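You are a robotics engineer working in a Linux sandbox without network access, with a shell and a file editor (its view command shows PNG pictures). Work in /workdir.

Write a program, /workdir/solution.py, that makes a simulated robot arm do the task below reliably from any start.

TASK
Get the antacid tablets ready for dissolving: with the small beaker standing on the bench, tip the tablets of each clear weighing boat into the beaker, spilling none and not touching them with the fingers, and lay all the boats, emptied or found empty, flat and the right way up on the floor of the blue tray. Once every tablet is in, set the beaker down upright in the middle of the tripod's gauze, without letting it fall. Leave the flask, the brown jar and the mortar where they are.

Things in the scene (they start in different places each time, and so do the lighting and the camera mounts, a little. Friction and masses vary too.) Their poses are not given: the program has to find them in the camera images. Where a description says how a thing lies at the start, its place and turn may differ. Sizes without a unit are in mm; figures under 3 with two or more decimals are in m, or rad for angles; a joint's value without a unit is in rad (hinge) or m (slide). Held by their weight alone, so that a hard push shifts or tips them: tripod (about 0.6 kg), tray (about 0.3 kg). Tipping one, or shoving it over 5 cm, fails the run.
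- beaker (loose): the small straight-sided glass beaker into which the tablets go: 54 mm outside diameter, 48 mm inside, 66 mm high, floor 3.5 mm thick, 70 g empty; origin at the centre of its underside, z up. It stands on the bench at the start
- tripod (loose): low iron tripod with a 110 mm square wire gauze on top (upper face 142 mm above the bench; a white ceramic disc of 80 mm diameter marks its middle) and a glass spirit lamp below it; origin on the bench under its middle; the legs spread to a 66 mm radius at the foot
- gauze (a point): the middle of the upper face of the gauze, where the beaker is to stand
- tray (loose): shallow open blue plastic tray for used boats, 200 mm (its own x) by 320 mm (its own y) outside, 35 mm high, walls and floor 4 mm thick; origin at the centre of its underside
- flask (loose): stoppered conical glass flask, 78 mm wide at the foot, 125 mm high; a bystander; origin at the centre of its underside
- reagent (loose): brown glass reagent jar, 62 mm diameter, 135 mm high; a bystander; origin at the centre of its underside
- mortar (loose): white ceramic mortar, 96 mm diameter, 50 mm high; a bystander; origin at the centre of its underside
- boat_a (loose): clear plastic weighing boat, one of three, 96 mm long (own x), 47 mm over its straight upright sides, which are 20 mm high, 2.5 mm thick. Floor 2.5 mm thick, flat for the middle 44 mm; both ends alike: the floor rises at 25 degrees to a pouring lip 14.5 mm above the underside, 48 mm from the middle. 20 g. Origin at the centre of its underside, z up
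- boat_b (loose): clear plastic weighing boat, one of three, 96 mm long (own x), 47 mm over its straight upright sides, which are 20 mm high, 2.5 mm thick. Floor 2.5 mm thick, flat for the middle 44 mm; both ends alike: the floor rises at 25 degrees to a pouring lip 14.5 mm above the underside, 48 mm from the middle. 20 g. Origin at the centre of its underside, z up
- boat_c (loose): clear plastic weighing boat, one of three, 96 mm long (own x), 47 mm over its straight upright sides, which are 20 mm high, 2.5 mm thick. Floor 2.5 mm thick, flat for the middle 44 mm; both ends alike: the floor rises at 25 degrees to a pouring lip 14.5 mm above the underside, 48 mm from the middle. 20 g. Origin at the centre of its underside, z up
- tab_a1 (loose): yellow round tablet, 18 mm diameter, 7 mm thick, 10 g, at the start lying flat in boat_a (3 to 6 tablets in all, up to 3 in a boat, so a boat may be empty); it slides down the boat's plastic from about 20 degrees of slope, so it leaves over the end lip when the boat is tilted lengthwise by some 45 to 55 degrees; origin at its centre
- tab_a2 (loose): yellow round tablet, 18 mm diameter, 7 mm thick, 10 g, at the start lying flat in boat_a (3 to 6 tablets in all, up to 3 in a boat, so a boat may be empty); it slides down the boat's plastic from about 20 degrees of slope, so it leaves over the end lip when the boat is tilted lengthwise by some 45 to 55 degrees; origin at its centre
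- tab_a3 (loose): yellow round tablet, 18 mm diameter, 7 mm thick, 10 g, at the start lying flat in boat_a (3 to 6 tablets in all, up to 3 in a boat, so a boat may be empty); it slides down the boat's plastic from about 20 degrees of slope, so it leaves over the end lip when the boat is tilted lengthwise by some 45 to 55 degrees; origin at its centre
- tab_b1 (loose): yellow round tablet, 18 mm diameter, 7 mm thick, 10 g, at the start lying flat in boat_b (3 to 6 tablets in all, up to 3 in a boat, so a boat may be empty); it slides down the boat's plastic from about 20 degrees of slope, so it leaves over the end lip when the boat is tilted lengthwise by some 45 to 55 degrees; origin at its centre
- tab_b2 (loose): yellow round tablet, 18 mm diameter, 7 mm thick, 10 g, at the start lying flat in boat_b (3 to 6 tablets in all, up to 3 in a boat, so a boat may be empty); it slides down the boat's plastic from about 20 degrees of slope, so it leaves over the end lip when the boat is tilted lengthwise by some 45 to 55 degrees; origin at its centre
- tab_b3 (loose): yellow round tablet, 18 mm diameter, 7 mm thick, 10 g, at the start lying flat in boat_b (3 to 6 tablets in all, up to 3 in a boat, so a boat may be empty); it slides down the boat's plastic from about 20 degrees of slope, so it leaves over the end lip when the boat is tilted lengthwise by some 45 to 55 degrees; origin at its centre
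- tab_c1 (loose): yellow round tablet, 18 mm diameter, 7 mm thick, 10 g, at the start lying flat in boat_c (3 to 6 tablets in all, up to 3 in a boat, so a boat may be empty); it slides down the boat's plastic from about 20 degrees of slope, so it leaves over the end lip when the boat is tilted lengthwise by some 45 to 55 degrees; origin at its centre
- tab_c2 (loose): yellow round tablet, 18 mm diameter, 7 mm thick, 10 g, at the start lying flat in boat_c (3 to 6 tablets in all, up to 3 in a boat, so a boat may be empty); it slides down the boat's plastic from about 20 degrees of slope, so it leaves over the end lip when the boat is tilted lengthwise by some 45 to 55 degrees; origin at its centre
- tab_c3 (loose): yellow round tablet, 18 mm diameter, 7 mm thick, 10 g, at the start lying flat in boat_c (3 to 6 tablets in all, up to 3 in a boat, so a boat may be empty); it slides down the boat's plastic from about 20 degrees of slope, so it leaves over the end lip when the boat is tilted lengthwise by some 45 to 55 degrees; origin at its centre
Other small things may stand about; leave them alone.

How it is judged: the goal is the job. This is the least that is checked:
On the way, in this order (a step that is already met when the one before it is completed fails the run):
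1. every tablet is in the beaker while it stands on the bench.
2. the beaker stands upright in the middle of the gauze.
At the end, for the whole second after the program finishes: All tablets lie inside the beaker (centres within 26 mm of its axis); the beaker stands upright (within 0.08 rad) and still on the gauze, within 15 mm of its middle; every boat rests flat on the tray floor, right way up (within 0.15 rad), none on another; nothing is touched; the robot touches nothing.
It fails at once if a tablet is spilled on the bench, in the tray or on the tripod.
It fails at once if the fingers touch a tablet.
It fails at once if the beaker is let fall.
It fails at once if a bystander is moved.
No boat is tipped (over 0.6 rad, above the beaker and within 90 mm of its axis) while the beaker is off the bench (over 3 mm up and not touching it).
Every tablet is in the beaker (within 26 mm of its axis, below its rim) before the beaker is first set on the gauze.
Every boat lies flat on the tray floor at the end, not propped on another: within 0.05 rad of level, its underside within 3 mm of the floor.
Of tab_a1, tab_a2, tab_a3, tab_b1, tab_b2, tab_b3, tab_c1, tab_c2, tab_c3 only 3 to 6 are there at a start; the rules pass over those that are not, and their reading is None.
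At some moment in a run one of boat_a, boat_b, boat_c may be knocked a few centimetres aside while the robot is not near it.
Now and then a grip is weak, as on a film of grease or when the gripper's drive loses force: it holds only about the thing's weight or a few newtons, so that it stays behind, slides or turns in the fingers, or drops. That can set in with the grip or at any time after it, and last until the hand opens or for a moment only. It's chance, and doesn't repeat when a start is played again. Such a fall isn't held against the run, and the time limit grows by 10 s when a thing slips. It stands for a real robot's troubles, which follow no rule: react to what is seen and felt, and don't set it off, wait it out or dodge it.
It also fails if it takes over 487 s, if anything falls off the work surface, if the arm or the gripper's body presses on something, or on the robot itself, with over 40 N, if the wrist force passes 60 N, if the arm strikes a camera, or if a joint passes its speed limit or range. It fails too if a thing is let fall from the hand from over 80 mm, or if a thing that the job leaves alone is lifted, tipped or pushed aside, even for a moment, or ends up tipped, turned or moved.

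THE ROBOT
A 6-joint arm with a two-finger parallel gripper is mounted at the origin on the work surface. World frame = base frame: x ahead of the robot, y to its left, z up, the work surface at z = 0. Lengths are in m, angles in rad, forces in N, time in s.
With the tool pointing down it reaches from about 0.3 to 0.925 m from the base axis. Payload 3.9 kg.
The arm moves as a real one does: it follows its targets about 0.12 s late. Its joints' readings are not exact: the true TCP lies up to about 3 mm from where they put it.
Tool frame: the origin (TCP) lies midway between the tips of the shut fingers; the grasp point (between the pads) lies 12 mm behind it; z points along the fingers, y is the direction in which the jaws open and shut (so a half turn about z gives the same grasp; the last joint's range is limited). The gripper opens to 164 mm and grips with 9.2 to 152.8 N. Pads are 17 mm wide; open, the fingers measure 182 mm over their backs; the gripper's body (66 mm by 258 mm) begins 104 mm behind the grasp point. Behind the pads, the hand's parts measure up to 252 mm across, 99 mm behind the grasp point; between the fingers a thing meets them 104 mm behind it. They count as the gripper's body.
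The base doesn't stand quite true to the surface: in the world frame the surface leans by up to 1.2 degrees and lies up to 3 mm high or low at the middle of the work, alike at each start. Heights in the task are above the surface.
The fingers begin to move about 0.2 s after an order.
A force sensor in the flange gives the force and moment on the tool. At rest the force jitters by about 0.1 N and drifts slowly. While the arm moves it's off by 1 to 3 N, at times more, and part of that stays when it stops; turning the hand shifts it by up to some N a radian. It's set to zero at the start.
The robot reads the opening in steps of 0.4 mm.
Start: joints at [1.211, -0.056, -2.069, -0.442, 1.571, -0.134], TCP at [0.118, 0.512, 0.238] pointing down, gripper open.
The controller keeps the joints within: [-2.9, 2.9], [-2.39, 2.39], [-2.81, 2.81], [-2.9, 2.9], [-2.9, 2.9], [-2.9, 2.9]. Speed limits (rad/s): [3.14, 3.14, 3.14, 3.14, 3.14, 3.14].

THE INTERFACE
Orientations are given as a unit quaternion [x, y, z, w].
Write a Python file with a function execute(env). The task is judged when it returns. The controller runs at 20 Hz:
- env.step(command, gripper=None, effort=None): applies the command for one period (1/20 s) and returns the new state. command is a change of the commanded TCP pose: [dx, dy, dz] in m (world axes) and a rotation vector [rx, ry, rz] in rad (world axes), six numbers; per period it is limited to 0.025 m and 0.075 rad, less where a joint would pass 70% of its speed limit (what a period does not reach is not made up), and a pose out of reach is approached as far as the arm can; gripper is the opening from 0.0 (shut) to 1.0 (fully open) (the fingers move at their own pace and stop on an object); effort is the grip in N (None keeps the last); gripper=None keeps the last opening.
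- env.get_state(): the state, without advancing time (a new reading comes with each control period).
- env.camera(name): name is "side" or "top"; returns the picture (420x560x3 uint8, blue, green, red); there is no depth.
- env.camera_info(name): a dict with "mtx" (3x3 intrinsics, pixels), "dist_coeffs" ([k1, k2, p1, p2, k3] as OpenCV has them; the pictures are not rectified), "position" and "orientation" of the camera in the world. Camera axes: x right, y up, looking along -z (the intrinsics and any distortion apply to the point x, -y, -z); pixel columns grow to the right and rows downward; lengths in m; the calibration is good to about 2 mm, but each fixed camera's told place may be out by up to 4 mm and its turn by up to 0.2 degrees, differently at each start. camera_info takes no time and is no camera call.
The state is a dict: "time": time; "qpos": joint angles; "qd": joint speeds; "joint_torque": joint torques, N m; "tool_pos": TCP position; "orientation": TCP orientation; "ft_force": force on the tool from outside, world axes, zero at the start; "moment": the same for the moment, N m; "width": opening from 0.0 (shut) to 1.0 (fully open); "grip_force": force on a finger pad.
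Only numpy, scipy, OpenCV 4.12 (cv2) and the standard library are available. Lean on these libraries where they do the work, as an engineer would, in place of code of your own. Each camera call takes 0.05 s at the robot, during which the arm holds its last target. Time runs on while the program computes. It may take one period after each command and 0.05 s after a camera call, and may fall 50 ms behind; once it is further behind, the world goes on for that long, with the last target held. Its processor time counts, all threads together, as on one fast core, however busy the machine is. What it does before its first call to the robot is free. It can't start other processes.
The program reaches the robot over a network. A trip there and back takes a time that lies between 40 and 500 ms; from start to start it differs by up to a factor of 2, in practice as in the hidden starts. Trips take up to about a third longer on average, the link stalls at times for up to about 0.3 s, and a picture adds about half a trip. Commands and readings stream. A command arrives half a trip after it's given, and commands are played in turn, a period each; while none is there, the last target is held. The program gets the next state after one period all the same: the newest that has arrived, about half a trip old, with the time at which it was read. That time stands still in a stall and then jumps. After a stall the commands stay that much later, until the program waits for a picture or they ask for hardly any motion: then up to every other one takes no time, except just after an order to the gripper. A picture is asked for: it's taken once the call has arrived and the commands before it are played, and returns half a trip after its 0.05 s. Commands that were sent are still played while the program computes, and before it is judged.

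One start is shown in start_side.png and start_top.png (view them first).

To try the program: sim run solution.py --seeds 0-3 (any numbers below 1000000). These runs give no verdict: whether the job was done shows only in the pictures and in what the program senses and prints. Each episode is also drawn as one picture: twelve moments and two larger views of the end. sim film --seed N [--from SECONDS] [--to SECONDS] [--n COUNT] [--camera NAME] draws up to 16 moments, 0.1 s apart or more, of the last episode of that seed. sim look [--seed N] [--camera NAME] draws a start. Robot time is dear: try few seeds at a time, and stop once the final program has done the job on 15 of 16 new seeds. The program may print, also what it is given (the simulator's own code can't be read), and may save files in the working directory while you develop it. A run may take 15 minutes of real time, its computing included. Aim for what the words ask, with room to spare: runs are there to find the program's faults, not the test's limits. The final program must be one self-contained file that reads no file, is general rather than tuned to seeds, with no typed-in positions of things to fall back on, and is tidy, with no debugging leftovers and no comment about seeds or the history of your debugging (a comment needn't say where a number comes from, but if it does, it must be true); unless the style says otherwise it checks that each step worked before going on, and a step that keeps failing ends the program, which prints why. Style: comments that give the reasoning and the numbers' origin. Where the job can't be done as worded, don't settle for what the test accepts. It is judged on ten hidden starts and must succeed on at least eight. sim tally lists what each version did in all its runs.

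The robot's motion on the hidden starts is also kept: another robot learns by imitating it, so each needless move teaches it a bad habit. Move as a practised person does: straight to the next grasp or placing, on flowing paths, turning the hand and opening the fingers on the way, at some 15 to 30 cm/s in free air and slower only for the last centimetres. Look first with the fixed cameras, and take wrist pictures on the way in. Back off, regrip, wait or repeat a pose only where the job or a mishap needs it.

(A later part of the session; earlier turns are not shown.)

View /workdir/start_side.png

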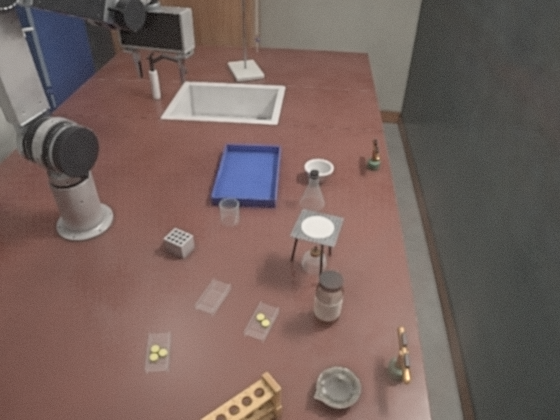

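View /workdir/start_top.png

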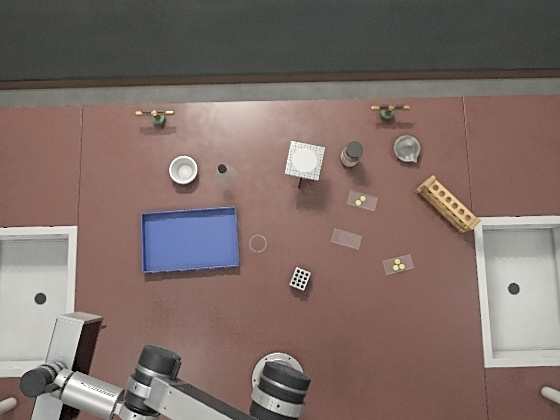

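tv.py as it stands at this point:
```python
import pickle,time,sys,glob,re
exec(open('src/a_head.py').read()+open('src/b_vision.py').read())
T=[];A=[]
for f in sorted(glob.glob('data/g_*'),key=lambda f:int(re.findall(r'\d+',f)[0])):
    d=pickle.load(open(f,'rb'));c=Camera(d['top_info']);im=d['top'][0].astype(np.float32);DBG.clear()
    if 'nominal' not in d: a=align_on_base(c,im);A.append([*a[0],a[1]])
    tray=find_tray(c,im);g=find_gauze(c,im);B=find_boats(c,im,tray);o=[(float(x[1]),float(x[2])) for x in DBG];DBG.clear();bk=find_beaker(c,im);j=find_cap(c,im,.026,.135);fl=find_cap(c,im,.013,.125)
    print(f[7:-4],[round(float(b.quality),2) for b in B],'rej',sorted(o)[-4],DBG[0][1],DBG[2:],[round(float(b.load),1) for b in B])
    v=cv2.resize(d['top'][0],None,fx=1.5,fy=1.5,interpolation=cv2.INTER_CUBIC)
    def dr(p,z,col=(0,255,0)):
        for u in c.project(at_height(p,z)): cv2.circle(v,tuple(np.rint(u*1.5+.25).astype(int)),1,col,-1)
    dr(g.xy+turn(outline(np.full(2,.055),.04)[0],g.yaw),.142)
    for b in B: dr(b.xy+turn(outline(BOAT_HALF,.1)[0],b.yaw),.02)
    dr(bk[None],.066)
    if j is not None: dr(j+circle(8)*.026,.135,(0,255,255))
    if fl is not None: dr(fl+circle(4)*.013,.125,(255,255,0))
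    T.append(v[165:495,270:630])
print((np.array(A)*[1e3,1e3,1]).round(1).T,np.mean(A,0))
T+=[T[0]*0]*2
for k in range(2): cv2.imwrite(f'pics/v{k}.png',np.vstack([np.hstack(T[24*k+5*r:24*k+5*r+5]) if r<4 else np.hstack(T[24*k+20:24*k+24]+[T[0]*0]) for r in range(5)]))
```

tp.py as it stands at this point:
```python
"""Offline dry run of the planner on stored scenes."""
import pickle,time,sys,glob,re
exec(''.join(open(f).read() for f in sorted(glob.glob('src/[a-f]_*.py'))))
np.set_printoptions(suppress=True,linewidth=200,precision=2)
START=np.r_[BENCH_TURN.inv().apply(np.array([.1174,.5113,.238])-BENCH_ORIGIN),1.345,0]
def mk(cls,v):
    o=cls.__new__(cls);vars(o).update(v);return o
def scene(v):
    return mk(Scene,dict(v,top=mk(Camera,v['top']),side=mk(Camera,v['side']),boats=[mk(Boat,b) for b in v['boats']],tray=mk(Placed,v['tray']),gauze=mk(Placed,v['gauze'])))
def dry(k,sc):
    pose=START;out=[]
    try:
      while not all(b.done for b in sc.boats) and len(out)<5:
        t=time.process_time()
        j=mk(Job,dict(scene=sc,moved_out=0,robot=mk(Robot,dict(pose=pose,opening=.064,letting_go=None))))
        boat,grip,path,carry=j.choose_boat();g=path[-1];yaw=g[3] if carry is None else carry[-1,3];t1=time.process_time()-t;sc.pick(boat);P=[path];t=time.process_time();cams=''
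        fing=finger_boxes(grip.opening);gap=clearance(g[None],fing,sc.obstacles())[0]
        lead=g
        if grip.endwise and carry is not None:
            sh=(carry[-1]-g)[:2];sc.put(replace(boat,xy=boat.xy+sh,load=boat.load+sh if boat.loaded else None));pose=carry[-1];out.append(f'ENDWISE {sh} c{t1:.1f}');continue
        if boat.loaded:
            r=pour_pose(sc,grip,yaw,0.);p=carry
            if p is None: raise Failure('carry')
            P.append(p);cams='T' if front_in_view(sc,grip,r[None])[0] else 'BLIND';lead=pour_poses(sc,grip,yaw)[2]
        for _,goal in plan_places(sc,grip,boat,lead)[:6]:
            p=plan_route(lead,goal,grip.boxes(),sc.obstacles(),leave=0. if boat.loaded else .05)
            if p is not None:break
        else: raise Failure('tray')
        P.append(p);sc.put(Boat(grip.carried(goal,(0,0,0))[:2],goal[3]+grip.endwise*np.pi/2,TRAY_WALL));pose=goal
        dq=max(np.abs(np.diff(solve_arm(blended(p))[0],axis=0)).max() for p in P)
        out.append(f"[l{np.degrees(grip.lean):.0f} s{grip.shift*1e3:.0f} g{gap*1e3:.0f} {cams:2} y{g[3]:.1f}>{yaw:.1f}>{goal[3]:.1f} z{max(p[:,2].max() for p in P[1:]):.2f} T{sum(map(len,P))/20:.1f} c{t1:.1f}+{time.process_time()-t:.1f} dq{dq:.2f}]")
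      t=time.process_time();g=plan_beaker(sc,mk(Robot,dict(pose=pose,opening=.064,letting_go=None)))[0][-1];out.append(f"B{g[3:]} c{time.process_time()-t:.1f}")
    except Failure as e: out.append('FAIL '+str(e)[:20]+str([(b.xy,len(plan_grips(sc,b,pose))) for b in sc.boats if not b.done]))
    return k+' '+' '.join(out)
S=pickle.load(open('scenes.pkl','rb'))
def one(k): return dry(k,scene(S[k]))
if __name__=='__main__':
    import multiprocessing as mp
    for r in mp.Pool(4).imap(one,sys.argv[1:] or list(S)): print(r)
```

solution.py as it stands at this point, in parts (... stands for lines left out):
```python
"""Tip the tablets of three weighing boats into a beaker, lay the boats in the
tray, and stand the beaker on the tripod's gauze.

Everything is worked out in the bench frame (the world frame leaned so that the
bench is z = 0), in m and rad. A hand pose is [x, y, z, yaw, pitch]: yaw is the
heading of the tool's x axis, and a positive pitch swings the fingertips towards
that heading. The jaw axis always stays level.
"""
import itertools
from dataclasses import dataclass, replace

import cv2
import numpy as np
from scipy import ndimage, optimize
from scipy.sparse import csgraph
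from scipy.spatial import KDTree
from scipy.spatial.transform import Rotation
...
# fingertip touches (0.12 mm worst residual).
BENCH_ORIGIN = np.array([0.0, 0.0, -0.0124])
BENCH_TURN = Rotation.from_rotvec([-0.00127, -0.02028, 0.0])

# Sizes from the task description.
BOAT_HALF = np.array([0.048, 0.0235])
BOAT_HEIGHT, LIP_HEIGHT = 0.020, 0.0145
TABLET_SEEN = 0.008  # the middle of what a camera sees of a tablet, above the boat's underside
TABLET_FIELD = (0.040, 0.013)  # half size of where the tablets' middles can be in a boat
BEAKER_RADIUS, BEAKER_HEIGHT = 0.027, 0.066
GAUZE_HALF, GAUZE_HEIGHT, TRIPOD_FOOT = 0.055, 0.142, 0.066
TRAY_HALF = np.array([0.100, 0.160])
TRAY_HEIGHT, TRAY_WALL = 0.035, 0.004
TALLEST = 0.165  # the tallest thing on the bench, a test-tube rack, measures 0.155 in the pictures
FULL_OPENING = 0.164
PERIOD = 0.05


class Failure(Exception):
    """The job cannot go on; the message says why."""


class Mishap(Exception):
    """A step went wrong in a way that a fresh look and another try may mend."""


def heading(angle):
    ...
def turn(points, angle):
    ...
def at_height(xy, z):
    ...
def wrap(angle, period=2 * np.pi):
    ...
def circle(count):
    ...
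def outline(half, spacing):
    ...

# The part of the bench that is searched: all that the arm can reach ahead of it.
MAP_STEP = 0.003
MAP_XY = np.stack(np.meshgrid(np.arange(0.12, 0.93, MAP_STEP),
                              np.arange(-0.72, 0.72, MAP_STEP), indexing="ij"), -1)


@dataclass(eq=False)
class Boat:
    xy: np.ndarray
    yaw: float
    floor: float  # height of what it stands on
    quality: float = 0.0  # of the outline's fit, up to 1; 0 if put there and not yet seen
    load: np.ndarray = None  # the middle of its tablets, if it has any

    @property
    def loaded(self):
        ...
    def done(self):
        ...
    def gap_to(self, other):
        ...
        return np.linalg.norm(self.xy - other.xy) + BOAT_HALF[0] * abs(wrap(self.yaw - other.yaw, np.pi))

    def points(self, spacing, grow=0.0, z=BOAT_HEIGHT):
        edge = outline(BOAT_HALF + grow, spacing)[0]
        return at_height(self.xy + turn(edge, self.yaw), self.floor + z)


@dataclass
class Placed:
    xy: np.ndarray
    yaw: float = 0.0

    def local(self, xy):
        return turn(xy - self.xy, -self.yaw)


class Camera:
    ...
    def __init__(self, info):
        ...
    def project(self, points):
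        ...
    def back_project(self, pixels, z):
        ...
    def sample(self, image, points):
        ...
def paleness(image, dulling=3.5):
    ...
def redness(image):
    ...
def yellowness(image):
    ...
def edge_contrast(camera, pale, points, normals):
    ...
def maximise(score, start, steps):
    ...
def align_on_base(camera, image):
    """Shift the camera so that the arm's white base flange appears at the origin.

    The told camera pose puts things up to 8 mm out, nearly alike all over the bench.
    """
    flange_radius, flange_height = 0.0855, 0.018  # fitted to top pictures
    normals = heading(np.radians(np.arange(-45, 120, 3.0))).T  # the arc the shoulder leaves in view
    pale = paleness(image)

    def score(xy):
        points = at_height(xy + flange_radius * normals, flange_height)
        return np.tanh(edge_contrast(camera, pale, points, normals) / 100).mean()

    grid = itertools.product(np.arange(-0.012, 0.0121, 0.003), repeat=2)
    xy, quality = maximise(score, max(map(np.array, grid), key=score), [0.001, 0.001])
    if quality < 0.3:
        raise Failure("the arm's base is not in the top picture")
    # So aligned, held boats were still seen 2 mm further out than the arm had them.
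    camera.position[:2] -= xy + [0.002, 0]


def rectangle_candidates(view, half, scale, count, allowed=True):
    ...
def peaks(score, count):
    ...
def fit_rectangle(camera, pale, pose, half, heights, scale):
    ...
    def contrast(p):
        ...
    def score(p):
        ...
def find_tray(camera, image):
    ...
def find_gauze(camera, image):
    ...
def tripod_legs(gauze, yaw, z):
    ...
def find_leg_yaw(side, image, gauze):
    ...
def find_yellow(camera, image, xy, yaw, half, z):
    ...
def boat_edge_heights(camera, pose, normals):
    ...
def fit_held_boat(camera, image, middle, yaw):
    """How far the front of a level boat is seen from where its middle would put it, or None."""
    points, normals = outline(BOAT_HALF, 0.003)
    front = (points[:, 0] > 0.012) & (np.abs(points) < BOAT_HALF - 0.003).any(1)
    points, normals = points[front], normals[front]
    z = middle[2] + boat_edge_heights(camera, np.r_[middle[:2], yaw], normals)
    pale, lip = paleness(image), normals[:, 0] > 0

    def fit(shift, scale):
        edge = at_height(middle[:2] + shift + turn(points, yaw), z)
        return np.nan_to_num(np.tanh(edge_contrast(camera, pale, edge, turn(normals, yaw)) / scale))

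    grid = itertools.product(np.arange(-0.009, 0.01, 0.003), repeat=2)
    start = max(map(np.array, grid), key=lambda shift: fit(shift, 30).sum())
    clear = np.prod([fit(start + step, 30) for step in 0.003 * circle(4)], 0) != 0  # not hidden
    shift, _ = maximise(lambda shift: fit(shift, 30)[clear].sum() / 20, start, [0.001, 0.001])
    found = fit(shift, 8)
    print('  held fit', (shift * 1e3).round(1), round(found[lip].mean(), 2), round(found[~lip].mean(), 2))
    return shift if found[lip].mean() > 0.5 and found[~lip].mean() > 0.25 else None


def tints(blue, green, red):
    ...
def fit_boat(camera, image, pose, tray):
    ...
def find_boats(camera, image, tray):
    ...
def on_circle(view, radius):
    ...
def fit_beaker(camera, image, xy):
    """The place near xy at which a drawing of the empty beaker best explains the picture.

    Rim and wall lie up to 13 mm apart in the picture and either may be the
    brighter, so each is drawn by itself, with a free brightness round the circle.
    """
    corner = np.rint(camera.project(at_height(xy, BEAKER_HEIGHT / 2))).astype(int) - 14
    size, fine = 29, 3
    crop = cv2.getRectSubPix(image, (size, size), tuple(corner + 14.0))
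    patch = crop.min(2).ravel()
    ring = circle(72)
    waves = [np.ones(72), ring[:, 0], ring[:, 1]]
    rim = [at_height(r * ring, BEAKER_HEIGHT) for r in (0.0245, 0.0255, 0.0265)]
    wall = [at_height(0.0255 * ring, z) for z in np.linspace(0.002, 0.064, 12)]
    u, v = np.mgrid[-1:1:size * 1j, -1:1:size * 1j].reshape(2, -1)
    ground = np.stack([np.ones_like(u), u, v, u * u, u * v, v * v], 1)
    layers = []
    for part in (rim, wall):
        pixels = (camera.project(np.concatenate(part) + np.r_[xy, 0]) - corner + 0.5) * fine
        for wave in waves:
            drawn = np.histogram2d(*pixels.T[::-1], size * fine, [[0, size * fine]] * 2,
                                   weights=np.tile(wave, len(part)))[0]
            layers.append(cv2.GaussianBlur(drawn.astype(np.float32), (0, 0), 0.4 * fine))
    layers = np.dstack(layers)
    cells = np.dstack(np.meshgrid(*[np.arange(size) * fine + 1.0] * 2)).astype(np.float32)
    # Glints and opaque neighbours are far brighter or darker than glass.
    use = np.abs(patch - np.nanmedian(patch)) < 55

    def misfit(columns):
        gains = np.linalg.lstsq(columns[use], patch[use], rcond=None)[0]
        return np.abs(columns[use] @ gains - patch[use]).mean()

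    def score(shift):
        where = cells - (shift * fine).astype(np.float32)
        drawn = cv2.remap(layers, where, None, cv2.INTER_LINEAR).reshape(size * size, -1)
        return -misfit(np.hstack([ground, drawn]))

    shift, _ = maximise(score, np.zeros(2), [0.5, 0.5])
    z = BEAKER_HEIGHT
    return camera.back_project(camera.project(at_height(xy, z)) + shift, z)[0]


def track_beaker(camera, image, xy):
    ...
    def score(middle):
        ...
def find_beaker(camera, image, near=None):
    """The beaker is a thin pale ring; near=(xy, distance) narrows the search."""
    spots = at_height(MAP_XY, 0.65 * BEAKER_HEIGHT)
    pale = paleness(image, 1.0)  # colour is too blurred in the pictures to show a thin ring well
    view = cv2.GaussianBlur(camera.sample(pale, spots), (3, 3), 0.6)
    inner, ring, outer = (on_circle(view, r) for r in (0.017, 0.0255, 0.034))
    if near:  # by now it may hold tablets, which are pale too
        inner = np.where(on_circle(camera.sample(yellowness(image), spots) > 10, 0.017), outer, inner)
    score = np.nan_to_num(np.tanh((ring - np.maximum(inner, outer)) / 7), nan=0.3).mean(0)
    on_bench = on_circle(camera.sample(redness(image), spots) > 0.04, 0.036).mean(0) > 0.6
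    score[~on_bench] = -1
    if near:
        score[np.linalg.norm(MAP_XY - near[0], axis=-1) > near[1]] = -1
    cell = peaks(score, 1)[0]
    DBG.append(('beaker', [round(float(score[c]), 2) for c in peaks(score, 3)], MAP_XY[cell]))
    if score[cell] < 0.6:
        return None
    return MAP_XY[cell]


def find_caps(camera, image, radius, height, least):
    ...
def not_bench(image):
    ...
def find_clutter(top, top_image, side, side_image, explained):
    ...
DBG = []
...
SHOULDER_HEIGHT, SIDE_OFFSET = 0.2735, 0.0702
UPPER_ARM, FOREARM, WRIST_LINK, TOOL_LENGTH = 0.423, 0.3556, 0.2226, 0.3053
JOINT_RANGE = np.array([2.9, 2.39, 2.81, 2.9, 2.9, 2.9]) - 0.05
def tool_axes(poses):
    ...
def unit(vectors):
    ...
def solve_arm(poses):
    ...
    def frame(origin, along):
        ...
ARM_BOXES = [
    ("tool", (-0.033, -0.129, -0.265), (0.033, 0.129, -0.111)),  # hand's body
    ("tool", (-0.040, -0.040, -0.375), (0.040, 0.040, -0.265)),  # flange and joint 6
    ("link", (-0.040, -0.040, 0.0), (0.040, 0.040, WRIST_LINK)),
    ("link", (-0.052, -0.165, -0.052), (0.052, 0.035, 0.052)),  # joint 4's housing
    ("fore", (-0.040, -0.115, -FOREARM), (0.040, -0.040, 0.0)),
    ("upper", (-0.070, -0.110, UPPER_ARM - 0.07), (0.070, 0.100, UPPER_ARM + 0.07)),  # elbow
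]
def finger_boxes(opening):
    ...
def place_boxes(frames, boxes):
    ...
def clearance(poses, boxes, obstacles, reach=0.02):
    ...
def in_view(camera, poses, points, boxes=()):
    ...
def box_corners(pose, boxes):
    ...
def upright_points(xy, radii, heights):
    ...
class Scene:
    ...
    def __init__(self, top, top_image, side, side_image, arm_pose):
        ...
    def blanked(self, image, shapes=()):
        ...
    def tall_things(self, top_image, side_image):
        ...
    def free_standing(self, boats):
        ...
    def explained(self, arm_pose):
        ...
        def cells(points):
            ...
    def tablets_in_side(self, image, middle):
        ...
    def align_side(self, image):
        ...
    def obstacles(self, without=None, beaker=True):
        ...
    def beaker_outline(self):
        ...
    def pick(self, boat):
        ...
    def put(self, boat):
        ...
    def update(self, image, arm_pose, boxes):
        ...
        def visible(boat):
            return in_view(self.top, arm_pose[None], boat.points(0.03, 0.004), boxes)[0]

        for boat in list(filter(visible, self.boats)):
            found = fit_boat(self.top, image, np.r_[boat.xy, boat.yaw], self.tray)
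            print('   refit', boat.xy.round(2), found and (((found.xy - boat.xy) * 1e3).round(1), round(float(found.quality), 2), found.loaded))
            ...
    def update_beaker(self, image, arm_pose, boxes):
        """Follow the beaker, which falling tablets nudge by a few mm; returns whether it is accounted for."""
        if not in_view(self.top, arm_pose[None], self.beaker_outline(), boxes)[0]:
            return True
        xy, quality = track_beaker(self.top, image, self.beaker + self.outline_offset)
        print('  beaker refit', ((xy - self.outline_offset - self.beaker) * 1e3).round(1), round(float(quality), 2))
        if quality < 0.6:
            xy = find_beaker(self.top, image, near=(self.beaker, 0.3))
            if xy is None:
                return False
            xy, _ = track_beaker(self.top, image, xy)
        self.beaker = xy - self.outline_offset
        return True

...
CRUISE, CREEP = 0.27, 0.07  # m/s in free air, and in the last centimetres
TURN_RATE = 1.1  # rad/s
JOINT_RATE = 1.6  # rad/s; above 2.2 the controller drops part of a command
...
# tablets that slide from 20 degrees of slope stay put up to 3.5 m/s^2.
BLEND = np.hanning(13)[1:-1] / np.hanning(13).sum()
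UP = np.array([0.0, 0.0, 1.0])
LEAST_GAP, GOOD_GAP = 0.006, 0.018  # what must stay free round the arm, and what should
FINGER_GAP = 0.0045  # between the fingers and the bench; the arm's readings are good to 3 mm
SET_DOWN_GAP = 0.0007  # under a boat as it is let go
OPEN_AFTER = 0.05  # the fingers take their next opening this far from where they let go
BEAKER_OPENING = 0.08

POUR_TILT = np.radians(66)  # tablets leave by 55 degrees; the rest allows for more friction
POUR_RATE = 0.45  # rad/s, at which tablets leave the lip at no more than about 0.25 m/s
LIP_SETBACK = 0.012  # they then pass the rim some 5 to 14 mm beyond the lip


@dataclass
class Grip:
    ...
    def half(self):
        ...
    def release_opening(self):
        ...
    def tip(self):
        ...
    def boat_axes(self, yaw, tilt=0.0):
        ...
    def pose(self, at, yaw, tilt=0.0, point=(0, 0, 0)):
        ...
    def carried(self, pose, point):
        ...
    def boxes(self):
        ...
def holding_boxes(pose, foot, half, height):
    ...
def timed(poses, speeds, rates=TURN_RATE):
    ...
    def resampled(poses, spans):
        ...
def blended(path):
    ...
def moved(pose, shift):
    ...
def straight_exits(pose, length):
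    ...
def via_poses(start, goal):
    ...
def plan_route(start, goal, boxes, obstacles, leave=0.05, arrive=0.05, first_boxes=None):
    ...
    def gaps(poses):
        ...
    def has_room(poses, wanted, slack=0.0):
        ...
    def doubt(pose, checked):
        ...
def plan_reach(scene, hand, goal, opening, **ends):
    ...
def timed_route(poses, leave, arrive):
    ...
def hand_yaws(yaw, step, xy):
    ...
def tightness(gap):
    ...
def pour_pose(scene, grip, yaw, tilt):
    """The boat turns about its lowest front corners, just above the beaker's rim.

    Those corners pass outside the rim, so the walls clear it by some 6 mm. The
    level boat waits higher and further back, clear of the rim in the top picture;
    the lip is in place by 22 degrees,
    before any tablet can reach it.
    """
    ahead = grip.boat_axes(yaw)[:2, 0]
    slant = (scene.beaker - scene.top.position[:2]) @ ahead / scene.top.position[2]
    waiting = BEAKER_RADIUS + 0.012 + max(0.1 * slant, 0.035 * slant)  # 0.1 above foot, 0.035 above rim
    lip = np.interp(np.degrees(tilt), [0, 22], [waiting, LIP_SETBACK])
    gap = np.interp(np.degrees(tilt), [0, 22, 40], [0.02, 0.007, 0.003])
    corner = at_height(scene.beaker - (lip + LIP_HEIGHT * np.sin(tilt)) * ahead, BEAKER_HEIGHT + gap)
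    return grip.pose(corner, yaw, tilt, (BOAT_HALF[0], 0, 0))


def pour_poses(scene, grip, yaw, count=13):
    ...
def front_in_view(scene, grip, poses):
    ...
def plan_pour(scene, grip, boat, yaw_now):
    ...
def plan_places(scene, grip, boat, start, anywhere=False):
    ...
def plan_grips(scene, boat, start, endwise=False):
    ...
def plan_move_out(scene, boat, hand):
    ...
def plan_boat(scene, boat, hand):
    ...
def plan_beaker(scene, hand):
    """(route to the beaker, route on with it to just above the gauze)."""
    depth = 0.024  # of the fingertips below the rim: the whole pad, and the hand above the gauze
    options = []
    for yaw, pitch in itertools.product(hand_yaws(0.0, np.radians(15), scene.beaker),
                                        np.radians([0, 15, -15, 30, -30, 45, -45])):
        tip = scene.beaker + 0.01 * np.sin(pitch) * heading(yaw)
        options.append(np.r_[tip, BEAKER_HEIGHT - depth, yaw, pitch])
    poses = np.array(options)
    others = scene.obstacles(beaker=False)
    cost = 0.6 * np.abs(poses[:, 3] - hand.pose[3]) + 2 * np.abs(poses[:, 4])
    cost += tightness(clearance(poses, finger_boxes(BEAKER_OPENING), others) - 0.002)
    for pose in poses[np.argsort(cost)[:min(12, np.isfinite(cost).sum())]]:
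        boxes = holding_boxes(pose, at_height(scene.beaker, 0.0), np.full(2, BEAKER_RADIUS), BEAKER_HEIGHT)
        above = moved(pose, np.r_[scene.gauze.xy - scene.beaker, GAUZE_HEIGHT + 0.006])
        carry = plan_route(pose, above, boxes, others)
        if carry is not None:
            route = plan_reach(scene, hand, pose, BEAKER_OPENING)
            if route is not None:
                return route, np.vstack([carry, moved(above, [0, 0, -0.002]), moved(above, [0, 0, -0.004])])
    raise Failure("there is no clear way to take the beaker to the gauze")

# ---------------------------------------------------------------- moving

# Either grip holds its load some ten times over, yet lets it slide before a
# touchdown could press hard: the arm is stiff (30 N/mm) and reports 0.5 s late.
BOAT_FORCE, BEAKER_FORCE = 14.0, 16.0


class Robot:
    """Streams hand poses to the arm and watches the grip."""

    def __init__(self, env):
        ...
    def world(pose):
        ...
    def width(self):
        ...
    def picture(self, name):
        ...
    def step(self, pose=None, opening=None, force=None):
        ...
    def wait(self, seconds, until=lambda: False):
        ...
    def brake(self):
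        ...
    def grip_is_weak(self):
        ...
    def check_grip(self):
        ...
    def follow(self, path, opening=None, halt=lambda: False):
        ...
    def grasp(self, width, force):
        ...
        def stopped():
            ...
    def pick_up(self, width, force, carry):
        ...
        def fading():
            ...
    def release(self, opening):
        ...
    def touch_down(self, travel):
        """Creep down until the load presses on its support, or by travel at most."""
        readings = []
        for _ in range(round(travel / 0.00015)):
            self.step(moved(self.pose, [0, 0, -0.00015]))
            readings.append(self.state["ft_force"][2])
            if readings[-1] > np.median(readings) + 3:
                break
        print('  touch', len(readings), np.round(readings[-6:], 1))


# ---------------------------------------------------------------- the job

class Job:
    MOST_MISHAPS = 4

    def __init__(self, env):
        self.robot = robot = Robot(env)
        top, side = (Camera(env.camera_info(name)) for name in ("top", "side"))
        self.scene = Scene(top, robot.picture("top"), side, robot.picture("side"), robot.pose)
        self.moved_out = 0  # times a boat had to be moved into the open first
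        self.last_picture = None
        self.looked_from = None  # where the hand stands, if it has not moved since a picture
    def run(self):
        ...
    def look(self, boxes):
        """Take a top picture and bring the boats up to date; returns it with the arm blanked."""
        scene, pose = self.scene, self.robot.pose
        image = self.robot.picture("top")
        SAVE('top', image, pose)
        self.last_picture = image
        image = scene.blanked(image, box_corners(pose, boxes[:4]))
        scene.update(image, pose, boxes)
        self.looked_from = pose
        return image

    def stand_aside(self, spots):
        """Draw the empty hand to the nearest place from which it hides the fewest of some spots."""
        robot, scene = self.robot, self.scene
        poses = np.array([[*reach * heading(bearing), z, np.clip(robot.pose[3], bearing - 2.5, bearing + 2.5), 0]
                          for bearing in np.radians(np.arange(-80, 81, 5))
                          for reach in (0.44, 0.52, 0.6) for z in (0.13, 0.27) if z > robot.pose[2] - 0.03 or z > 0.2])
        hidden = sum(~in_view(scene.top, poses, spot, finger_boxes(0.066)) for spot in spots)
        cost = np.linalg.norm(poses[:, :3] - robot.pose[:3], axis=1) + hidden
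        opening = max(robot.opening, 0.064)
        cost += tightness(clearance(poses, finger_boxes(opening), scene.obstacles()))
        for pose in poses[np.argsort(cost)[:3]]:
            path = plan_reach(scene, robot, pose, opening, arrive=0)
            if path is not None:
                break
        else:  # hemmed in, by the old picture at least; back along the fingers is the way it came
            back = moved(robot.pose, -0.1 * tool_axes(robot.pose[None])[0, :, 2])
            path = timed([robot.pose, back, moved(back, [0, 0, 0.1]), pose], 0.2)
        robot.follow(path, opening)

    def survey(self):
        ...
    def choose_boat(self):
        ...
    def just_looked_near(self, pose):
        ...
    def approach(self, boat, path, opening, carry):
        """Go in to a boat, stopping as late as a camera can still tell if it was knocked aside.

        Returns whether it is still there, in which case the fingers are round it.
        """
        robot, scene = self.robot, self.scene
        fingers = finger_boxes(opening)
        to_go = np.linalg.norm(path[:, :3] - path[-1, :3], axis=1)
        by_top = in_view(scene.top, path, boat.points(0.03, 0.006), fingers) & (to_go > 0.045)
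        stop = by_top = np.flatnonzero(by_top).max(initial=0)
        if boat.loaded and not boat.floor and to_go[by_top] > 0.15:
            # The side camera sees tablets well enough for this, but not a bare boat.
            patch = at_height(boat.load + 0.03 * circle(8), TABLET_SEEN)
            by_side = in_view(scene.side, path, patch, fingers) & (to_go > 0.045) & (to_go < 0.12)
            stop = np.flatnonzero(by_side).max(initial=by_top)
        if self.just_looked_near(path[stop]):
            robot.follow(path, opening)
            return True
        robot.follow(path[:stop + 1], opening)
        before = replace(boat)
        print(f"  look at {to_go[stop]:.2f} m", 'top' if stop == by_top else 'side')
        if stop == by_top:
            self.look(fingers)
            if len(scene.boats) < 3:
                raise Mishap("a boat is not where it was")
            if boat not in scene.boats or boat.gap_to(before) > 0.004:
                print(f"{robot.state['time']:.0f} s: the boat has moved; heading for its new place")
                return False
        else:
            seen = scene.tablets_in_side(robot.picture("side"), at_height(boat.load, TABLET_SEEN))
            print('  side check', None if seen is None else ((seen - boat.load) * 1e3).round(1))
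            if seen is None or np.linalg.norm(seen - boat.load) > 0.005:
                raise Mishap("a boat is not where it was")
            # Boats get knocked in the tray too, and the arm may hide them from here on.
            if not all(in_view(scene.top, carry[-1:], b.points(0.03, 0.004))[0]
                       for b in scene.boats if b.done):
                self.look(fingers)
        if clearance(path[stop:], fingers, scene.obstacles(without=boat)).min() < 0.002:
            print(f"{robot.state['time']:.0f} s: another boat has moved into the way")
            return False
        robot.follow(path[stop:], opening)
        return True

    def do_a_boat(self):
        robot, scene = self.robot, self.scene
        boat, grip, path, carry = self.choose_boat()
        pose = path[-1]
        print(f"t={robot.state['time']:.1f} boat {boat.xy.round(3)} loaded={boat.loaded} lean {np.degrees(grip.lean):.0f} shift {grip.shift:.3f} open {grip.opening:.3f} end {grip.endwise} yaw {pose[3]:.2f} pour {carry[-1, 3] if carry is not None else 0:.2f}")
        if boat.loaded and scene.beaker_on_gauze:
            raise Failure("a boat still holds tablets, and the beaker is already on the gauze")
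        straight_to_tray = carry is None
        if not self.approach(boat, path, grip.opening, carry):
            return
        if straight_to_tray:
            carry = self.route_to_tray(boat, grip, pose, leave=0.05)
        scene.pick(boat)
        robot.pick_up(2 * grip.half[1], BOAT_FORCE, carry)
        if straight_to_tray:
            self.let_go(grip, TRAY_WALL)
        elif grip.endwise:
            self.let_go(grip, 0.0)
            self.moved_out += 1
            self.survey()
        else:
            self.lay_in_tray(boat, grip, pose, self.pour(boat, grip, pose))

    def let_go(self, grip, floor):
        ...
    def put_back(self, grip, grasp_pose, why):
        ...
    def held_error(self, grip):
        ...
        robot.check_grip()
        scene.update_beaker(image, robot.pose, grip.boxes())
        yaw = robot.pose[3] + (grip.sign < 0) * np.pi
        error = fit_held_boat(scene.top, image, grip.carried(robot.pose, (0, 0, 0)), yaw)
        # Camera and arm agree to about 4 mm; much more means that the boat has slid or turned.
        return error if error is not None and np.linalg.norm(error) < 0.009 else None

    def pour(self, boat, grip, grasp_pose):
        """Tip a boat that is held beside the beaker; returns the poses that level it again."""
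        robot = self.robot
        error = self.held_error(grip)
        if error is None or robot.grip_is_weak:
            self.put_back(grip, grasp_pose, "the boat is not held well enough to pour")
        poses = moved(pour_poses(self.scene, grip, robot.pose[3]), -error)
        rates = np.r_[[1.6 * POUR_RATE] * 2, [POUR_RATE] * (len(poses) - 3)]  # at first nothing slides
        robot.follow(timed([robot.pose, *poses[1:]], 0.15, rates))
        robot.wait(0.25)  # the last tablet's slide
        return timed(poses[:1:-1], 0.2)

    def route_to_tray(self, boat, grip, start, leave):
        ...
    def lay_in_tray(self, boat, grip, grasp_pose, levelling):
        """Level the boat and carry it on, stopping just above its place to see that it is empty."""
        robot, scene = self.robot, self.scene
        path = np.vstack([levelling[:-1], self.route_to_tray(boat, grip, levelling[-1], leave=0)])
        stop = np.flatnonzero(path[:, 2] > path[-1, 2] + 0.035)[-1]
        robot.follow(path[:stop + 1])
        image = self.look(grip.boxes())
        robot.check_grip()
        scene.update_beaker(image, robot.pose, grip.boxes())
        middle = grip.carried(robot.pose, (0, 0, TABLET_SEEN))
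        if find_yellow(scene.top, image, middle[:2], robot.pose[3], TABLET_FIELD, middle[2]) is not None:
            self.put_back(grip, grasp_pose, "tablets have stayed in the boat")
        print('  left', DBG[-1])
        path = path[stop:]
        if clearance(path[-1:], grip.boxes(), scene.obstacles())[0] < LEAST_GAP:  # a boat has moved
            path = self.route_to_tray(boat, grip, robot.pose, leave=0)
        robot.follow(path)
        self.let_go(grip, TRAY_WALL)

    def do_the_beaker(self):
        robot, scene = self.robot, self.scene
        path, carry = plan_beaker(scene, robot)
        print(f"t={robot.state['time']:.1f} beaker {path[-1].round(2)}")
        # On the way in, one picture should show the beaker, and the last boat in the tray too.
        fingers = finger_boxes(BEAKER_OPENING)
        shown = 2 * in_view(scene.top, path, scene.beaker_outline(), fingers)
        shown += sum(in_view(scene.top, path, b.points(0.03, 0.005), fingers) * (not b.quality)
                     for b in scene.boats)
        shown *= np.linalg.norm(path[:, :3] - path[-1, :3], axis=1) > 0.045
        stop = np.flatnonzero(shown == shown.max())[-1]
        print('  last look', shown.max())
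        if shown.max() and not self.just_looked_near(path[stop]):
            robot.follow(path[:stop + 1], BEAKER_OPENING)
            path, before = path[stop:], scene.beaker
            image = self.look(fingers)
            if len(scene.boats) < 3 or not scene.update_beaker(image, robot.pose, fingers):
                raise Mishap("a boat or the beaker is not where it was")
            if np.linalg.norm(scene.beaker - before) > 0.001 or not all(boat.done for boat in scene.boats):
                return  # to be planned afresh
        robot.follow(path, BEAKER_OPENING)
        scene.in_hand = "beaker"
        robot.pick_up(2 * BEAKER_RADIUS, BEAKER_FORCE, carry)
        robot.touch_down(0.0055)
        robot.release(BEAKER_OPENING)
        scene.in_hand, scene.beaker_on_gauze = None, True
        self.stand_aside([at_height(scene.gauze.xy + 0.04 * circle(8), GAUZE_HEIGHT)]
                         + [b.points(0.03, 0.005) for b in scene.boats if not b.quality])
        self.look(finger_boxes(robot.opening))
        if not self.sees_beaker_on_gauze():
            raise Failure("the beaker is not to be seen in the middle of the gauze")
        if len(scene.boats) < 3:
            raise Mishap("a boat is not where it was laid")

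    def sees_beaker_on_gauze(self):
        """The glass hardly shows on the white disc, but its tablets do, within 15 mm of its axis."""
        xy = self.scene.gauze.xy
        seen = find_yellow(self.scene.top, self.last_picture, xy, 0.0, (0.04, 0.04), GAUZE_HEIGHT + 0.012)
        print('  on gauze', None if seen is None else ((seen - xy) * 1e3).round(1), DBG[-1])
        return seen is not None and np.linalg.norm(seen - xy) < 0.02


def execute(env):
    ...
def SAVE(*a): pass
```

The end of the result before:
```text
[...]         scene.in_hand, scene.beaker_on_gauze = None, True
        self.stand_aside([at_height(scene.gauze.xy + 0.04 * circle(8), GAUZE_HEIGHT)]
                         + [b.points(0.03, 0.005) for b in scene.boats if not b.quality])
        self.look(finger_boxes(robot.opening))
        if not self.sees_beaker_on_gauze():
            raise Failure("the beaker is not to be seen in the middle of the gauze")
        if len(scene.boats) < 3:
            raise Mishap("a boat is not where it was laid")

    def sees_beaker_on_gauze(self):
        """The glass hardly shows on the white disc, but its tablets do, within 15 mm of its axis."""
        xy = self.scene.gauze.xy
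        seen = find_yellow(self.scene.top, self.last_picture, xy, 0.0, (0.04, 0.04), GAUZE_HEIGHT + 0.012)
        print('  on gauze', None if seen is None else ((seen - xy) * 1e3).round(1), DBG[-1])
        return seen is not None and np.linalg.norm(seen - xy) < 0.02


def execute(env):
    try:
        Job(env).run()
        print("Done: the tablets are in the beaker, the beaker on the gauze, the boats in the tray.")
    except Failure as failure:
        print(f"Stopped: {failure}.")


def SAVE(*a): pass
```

```bash
cd /workdir; cp -r src src_before_tidy
python3 - <<'E'
import re
def edit(f, pairs, drop=()):
    s=open('src/'+f).read()
    for a,b in pairs:
        assert s.count(a)==1,(f,a,s.count(a))
        s=s.replace(a,b)
    lines=s.split('\n')
    for d in drop:
        n=[l for l in lines if d in l]
        assert n,(f,d)
        lines=[l for l in lines if d not in l]
    open('src/'+f,'w').write('\n'.join(lines).rstrip('\n')+'\n')

edit('a_head.py',[
('''lay the boats in the
tray, and stand the beaker on the tripod's gauze.
''','''lay the boats in the
tray, and stand the beaker on the tripod's gauze.

The top camera finds the things. Each boat is taken across its walls, so that the
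fingers stay outside it, poured over one end and laid in the tray. The hand stops
only for pictures that check a step: that the boat is still there, that it is held
true, that it is empty. After a mishap the hand lets go and everything is found anew.
'''),
('''TABLET_SEEN = 0.008  # the middle of what a camera sees of a tablet, above the boat's underside
TABLET_FIELD = (0.040, 0.013)  # half size of where the tablets' middles can be in a boat
''',''),
('''TALLEST = 0.165  # the tallest thing on the bench, a test-tube rack, measures 0.155 in the pictures
FULL_OPENING = 0.164
PERIOD = 0.05
''','''FULL_OPENING = 0.164
PERIOD = 0.05

TABLET_SEEN = 0.008  # the middle of what a camera sees of a tablet, above the boat's underside
TABLET_FIELD = (0.040, 0.013)  # half size of where the tablets' middles can be in a boat
TALLEST = 0.165  # the tallest thing on the bench, a test-tube rack, measures 0.155 in the pictures
'''),
])
edit('b_vision.py',[
('''    crop = cv2.getRectSubPix(image, (size, size), tuple(corner + 14.0))
    patch = crop.min(2).ravel()
''','''    patch = cv2.getRectSubPix(image, (size, size), tuple(corner + size / 2 - 0.5)).min(2).ravel()
'''),
('''    corner = np.rint(camera.project(at_height(xy, BEAKER_HEIGHT / 2))).astype(int) - 14
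    size, fine = 29, 3
''','''    size, fine = 29, 3  # pixels across the patch, and cells of the drawing to a pixel
    corner = np.rint(camera.project(at_height(xy, BEAKER_HEIGHT / 2))).astype(int) - size // 2
'''),
('''    if score[cell] < 0.6:
        return None
    return MAP_XY[cell]
''','''    return MAP_XY[cell] if score[cell] >= 0.6 else None
'''),
('''    # So aligned, held boats were still seen 2 mm further out than the arm had them.
''','''    # The 2 mm is measured: so aligned, the camera sees held boats that much beyond the arm's readings.
'''),
('''@dataclass
class Placed:
''','''@dataclass
class Placed:
    """The place and turn of the tray or the gauze."""
'''),
('''class Boat:
''','''class Boat:
    """A weighing boat that stands on the bench or in the tray."""
'''),
],drop=['DBG',"print('  held fit'"])
edit('d_scene.py',[
('''        """Follow the beaker, which falling tablets nudge by a few mm; returns whether it is accounted for."""
''','''        """Follow the beaker, which falling tablets nudge by a few mm; False if it has gone."""
'''),
],drop=["print('   refit'","print('  beaker refit'"])
edit('e_plan.py',[
('''    level boat waits higher and further back, clear of the rim in the top picture;
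    the lip is in place by 22 degrees,
    before any tablet can reach it.
''','''    level boat waits higher and further back, clear of the rim in the top picture.
    The lip is in place by 22 degrees, before any tablet can reach it.
'''),
('''    waiting = BEAKER_RADIUS + 0.012 + max(0.1 * slant, 0.035 * slant)  # 0.1 above foot, 0.035 above rim
''','''    # The waiting lip is 0.1 above the beaker's foot and 0.035 above its rim, and must hide neither.
    waiting = BEAKER_RADIUS + 0.012 + max(0.1 * slant, 0.035 * slant)
'''),
('''BEAKER_OPENING = 0.08
''','''BEAKER_OPENING = 0.08  # 13 mm to spare on either side
IDLE_OPENING = 0.064  # as after letting go of a boat
'''),
('''        boxes = holding_boxes(pose, at_height(scene.beaker, 0.0), np.full(2, BEAKER_RADIUS), BEAKER_HEIGHT)
''','''        boxes = holding_boxes(pose, at_height(scene.beaker, 0.0), (BEAKER_RADIUS,) * 2, BEAKER_HEIGHT)
'''),
('''                return route, np.vstack([carry, moved(above, [0, 0, -0.002]), moved(above, [0, 0, -0.004])])
''','''                # It ends 2 mm above the gauze; the rest of the way is felt for.
                return route, np.vstack([carry, *(moved(above, [0, 0, -d]) for d in (0.002, 0.004))])
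'''),
])
edit('f_run.py',[
('''# Either grip holds its load some ten times over, yet lets it slide before a
# touchdown could press hard: the arm is stiff (30 N/mm) and reports 0.5 s late.
''','''# Ample for loads of at most 0.5 and 1.3 N, yet light enough that a load slides in the fingers
# before a touchdown presses hard: the arm is stiff (30 N/mm), and news of a touch comes late.
'''),
('''        poses = np.array([[*reach * heading(bearing), z, np.clip(robot.pose[3], bearing - 2.5, bearing + 2.5), 0]
                          for bearing in np.radians(np.arange(-80, 81, 5))
                          for reach in (0.44, 0.52, 0.6) for z in (0.13, 0.27) if z > robot.pose[2] - 0.03 or z > 0.2])
        hidden = sum(~in_view(scene.top, poses, spot, finger_boxes(0.066)) for spot in spots)
        cost = np.linalg.norm(poses[:, :3] - robot.pose[:3], axis=1) + hidden
        opening = max(robot.opening, 0.064)
''','''        heights = (0.13, 0.27) if robot.pose[2] < 0.16 else (0.27,)  # it doesn't dip to stand aside
        places = itertools.product(np.radians(np.arange(-80, 81, 5)), (0.44, 0.52, 0.6), heights)
        poses = np.array([[*reach * heading(bearing), z, robot.pose[3], 0] for bearing, reach, z in places])
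        bearings = np.arctan2(poses[:, 1], poses[:, 0])
        poses[:, 3] = np.clip(poses[:, 3], bearings - 2.5, bearings + 2.5)  # the last joint's range
        opening = max(robot.opening, IDLE_OPENING)
        hidden = sum(~in_view(scene.top, poses, spot, finger_boxes(opening)) for spot in spots)
        cost = np.linalg.norm(poses[:, :3] - robot.pose[:3], axis=1) + hidden
'''),
('self.pour(boat, grip, pose))','self.pour(grip, pose))'),
('def pour(self, boat, grip, grasp_pose)','def pour(self, grip, grasp_pose)'),
('''        image = scene.blanked(image, box_corners(pose, boxes[:4]))
''','''        image = scene.blanked(image, box_corners(pose, boxes[:4]))  # the fingers, but not their load
'''),
('''class Job:
    MOST_MISHAPS = 4
''','''class Job:
    """The steps of the task, each checked before the next."""
    MOST_MISHAPS = 4
'''),
('''        for _ in range(round(travel / 0.00015)):
            self.step(moved(self.pose, [0, 0, -0.00015]))
''','''        stride = 0.00015  # 3 mm/s
        for _ in range(round(travel / stride)):
            self.step(moved(self.pose, [0, 0, -stride]))
'''),
('''            if readings[-1] > np.median(readings) + 3:
''','''            if readings[-1] > np.median(readings) + 3:  # N; the sensor's own offset is unknown
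'''),
],drop=['SAVE','grasp t=',"print('  touch'",'look at {',"print('  side check'","print(f\"t={","print('  left'","print('  last look'","print('  on gauze'"])
E
cat > build.sh <<'B'
python3 - <<'P'
import glob
open('solution.py','w').write('\n\n'.join(open(f).read().strip('\n')+'\n' for f in sorted(glob.glob('src/[a-f]_*.py'))))
P
cat solution.py dev_tail.py > dev.py
B
cat > dev_tail.py <<'P'

import pickle, os
_S=[]
_pic=Robot.picture
def _picture(self,name):
    im=_pic(self,name); _S.append((name,im.astype(np.uint8),self.pose)); return im
Robot.picture=_picture
_ex=execute
def execute(env):
    L=[]
    class W:
        def __getattr__(s,n): return getattr(env,n)
        def step(s,*a,**k):
            r=env.step(*a,**k);L.append((a,k,r));return r
    try: _ex(W())
    finally:
        k=len(os.listdir('/workdir/logs'));name='/workdir/logs/%03d_%d.pkl'%(k,abs(env.camera_info('top')['position'][1])*1e5)
        pickle.dump((_S,L,env.camera_info('top'),env.camera_info('side')),open(name,'wb'));print(name)
P
sh build.sh; awk 'length>106{print FILENAME":"FNR": "length}' solution.py; python3 -m pyflakes solution.py; grep -n "print" solution.py; cat ts.py; cat tp.py | head -40
```

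```text
solution.py:1412: 108
solution.py:1618: 107
solution.py:1168:12: local variable 'pours' is assigned to but never used
508:    """Points on the unnamed things: footprints from the top, heights from the side."""
509:    footprint = top.sample(not_bench(top_image), at_height(MAP_XY, 0.0)) > 0.5
510:    footprint = ndimage.binary_opening(footprint & ~explained, iterations=2)
511:    footprint = ndimage.binary_fill_holes(footprint)
512:    chosen = ndimage.binary_dilation(footprint)[::3, ::3]
1340:            print(f"{self.state['time']:.0f} s: the grip is weak; taking hold again")
1393:                print(f"{self.robot.state['time']:.0f} s: {mishap}; looking again")
1492:                print(f"{robot.state['time']:.0f} s: the boat has moved; heading for its new place")
1503:            print(f"{robot.state['time']:.0f} s: another boat has moved into the way")
1644:        print("Done: the tablets are in the beaker, the beaker on the gauze, the boats in the tray.")
1646:        print(f"Stopped: {failure}.")
import pickle,time,sys,glob,re
exec(''.join(open(f).read() for f in sorted(glob.glob('src/[a-e]_*.py'))))
np.set_printoptions(suppress=True,linewidth=200,precision=3)
START=np.r_[BENCH_TURN.inv().apply(np.array([.1174,.5113,.238])-BENCH_ORIGIN),1.345,0]
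T=[];S={}
for f in sorted(glob.glob('data/g_*'),key=lambda f:int(re.findall(r'\d+',f)[0])):
    d=pickle.load(open(f,'rb'));c=Camera(d['top_info']);sd=Camera(d['side_info']);im=d['top'][0].astype(np.float32);DBG.clear()
    if 'nominal' in d:
        align_on_base=lambda *a:None; find_leg_yaw=lambda s,i,g:np.pi+wrap(g.yaw,np.pi/2)
    p0=sd.position.copy();t=time.process_time()
    try: sc=Scene(c,im,sd,d['side'][0].astype(np.float32),START)
    except Failure as e: print(f,e,[x for x in DBG if isinstance(x,tuple) and not isinstance(x[0],str)]);continue
    t=time.process_time()-t;S[f[7:-4]]=dict(vars(sc),top=vars(c),side=vars(sd),boats=[vars(b) for b in sc.boats],tray=vars(sc.tray),gauze=vars(sc.gauze))
    q=sorted([float(x[1]) for x in DBG if isinstance(x,tuple) and not isinstance(x[0],str) and x[2]>.55])
    print(f[7:-4],'%.1fs'%t,len(sc.fixed),[round(float(b.quality),2) for b in sc.boats],np.round(q[::-1][3:5],2),[x[1] for x in DBG if isinstance(x,tuple) and isinstance(x[0],str) and x[0]=='beaker'])
    v=cv2.resize(d['top'][0],None,fx=1.2,fy=1.2);P=sc.obstacles();P=P[np.argsort(P[:,2])]
    for u,p in zip(c.project(at_height(P[:,:2],0.)),P): cv2.circle(v,tuple(np.rint(u*1.2).astype(int)),1,(int(255-p[2]*1500),255 if p[2]<.06 else 100,int(p[2]*1500)),-1)
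    T.append(v[100:450,70:630])
pickle.dump(S,open('scenes.pkl','wb'))
cv2.imwrite('pics/a.png',np.vstack([np.hstack(T[3*r:3*r+3]) for r in range(5)]))
"""Offline dry run of the planner on stored scenes."""
import pickle,time,sys,glob,re
exec(''.join(open(f).read() for f in sorted(glob.glob('src/[a-f]_*.py'))))
np.set_printoptions(suppress=True,linewidth=200,precision=2)
START=np.r_[BENCH_TURN.inv().apply(np.array([.1174,.5113,.238])-BENCH_ORIGIN),1.345,0]
def mk(cls,v):
    o=cls.__new__(cls);vars(o).update(v);return o
def scene(v):
    return mk(Scene,dict(v,top=mk(Camera,v['top']),side=mk(Camera,v['side']),boats=[mk(Boat,b) for b in v['boats']],tray=mk(Placed,v['tray']),gauze=mk(Placed,v['gauze'])))
def dry(k,sc):
    pose=START;out=[]
    try:
      while not all(b.done for b in sc.boats) and len(out)<5:
        t=time.process_time()
        j=mk(Job,dict(scene=sc,moved_out=0,robot=mk(Robot,dict(pose=pose,opening=.064,letting_go=None))))
        boat,grip,path,carry=j.choose_boat();g=path[-1];yaw=g[3] if carry is None else carry[-1,3];t1=time.process_time()-t;sc.pick(boat);P=[path];t=time.process_time();cams=''
        fing=finger_boxes(grip.opening);gap=clearance(g[None],fing,sc.obstacles())[0]
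        lead=g
        if grip.endwise and carry is not None:
            sh=(carry[-1]-g)[:2];sc.put(replace(boat,xy=boat.xy+sh,load=boat.load+sh if boat.loaded else None));pose=carry[-1];out.append(f'ENDWISE {sh} c{t1:.1f}');continue
        if boat.loaded:
            r=pour_pose(sc,grip,yaw,0.);p=carry
            if p is None: raise Failure('carry')
            P.append(p);cams='T' if front_in_view(sc,grip,r[None])[0] else 'BLIND';lead=pour_poses(sc,grip,yaw)[2]
        for _,goal in plan_places(sc,grip,boat,lead)[:6]:
            p=plan_route(lead,goal,grip.boxes(),sc.obstacles(),leave=0. if boat.loaded else .05)
            if p is not None:break
        else: raise Failure('tray')
        P.append(p);sc.put(Boat(grip.carried(goal,(0,0,0))[:2],goal[3]+grip.endwise*np.pi/2,TRAY_WALL));pose=goal
        dq=max(np.abs(np.diff(solve_arm(blended(p))[0],axis=0)).max() for p in P)
        out.append(f"[l{np.degrees(grip.lean):.0f} s{grip.shift*1e3:.0f} g{gap*1e3:.0f} {cams:2} y{g[3]:.1f}>{yaw:.1f}>{goal[3]:.1f} z{max(p[:,2].max() for p in P[1:]):.2f} T{sum(map(len,P))/20:.1f} c{t1:.1f}+{time.process_time()-t:.1f} dq{dq:.2f}]")
      t=time.process_time();g=plan_beaker(sc,mk(Robot,dict(pose=pose,opening=.064,letting_go=None)))[0][-1];out.append(f"B{g[3:]} c{time.process_time()-t:.1f}")
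    except Failure as e: out.append('FAIL '+str(e)[:20]+str([(b.xy,len(plan_grips(sc,b,pose))) for b in sc.boats if not b.done]))
    return k+' '+' '.join(out)
S=pickle.load(open('scenes.pkl','rb'))
def one(k): return dry(k,scene(S[k]))
if __name__=='__main__':
    import multiprocessing as mp
    for r in mp.Pool(4).imap(one,sys.argv[1:] or list(S)): print(r)
```

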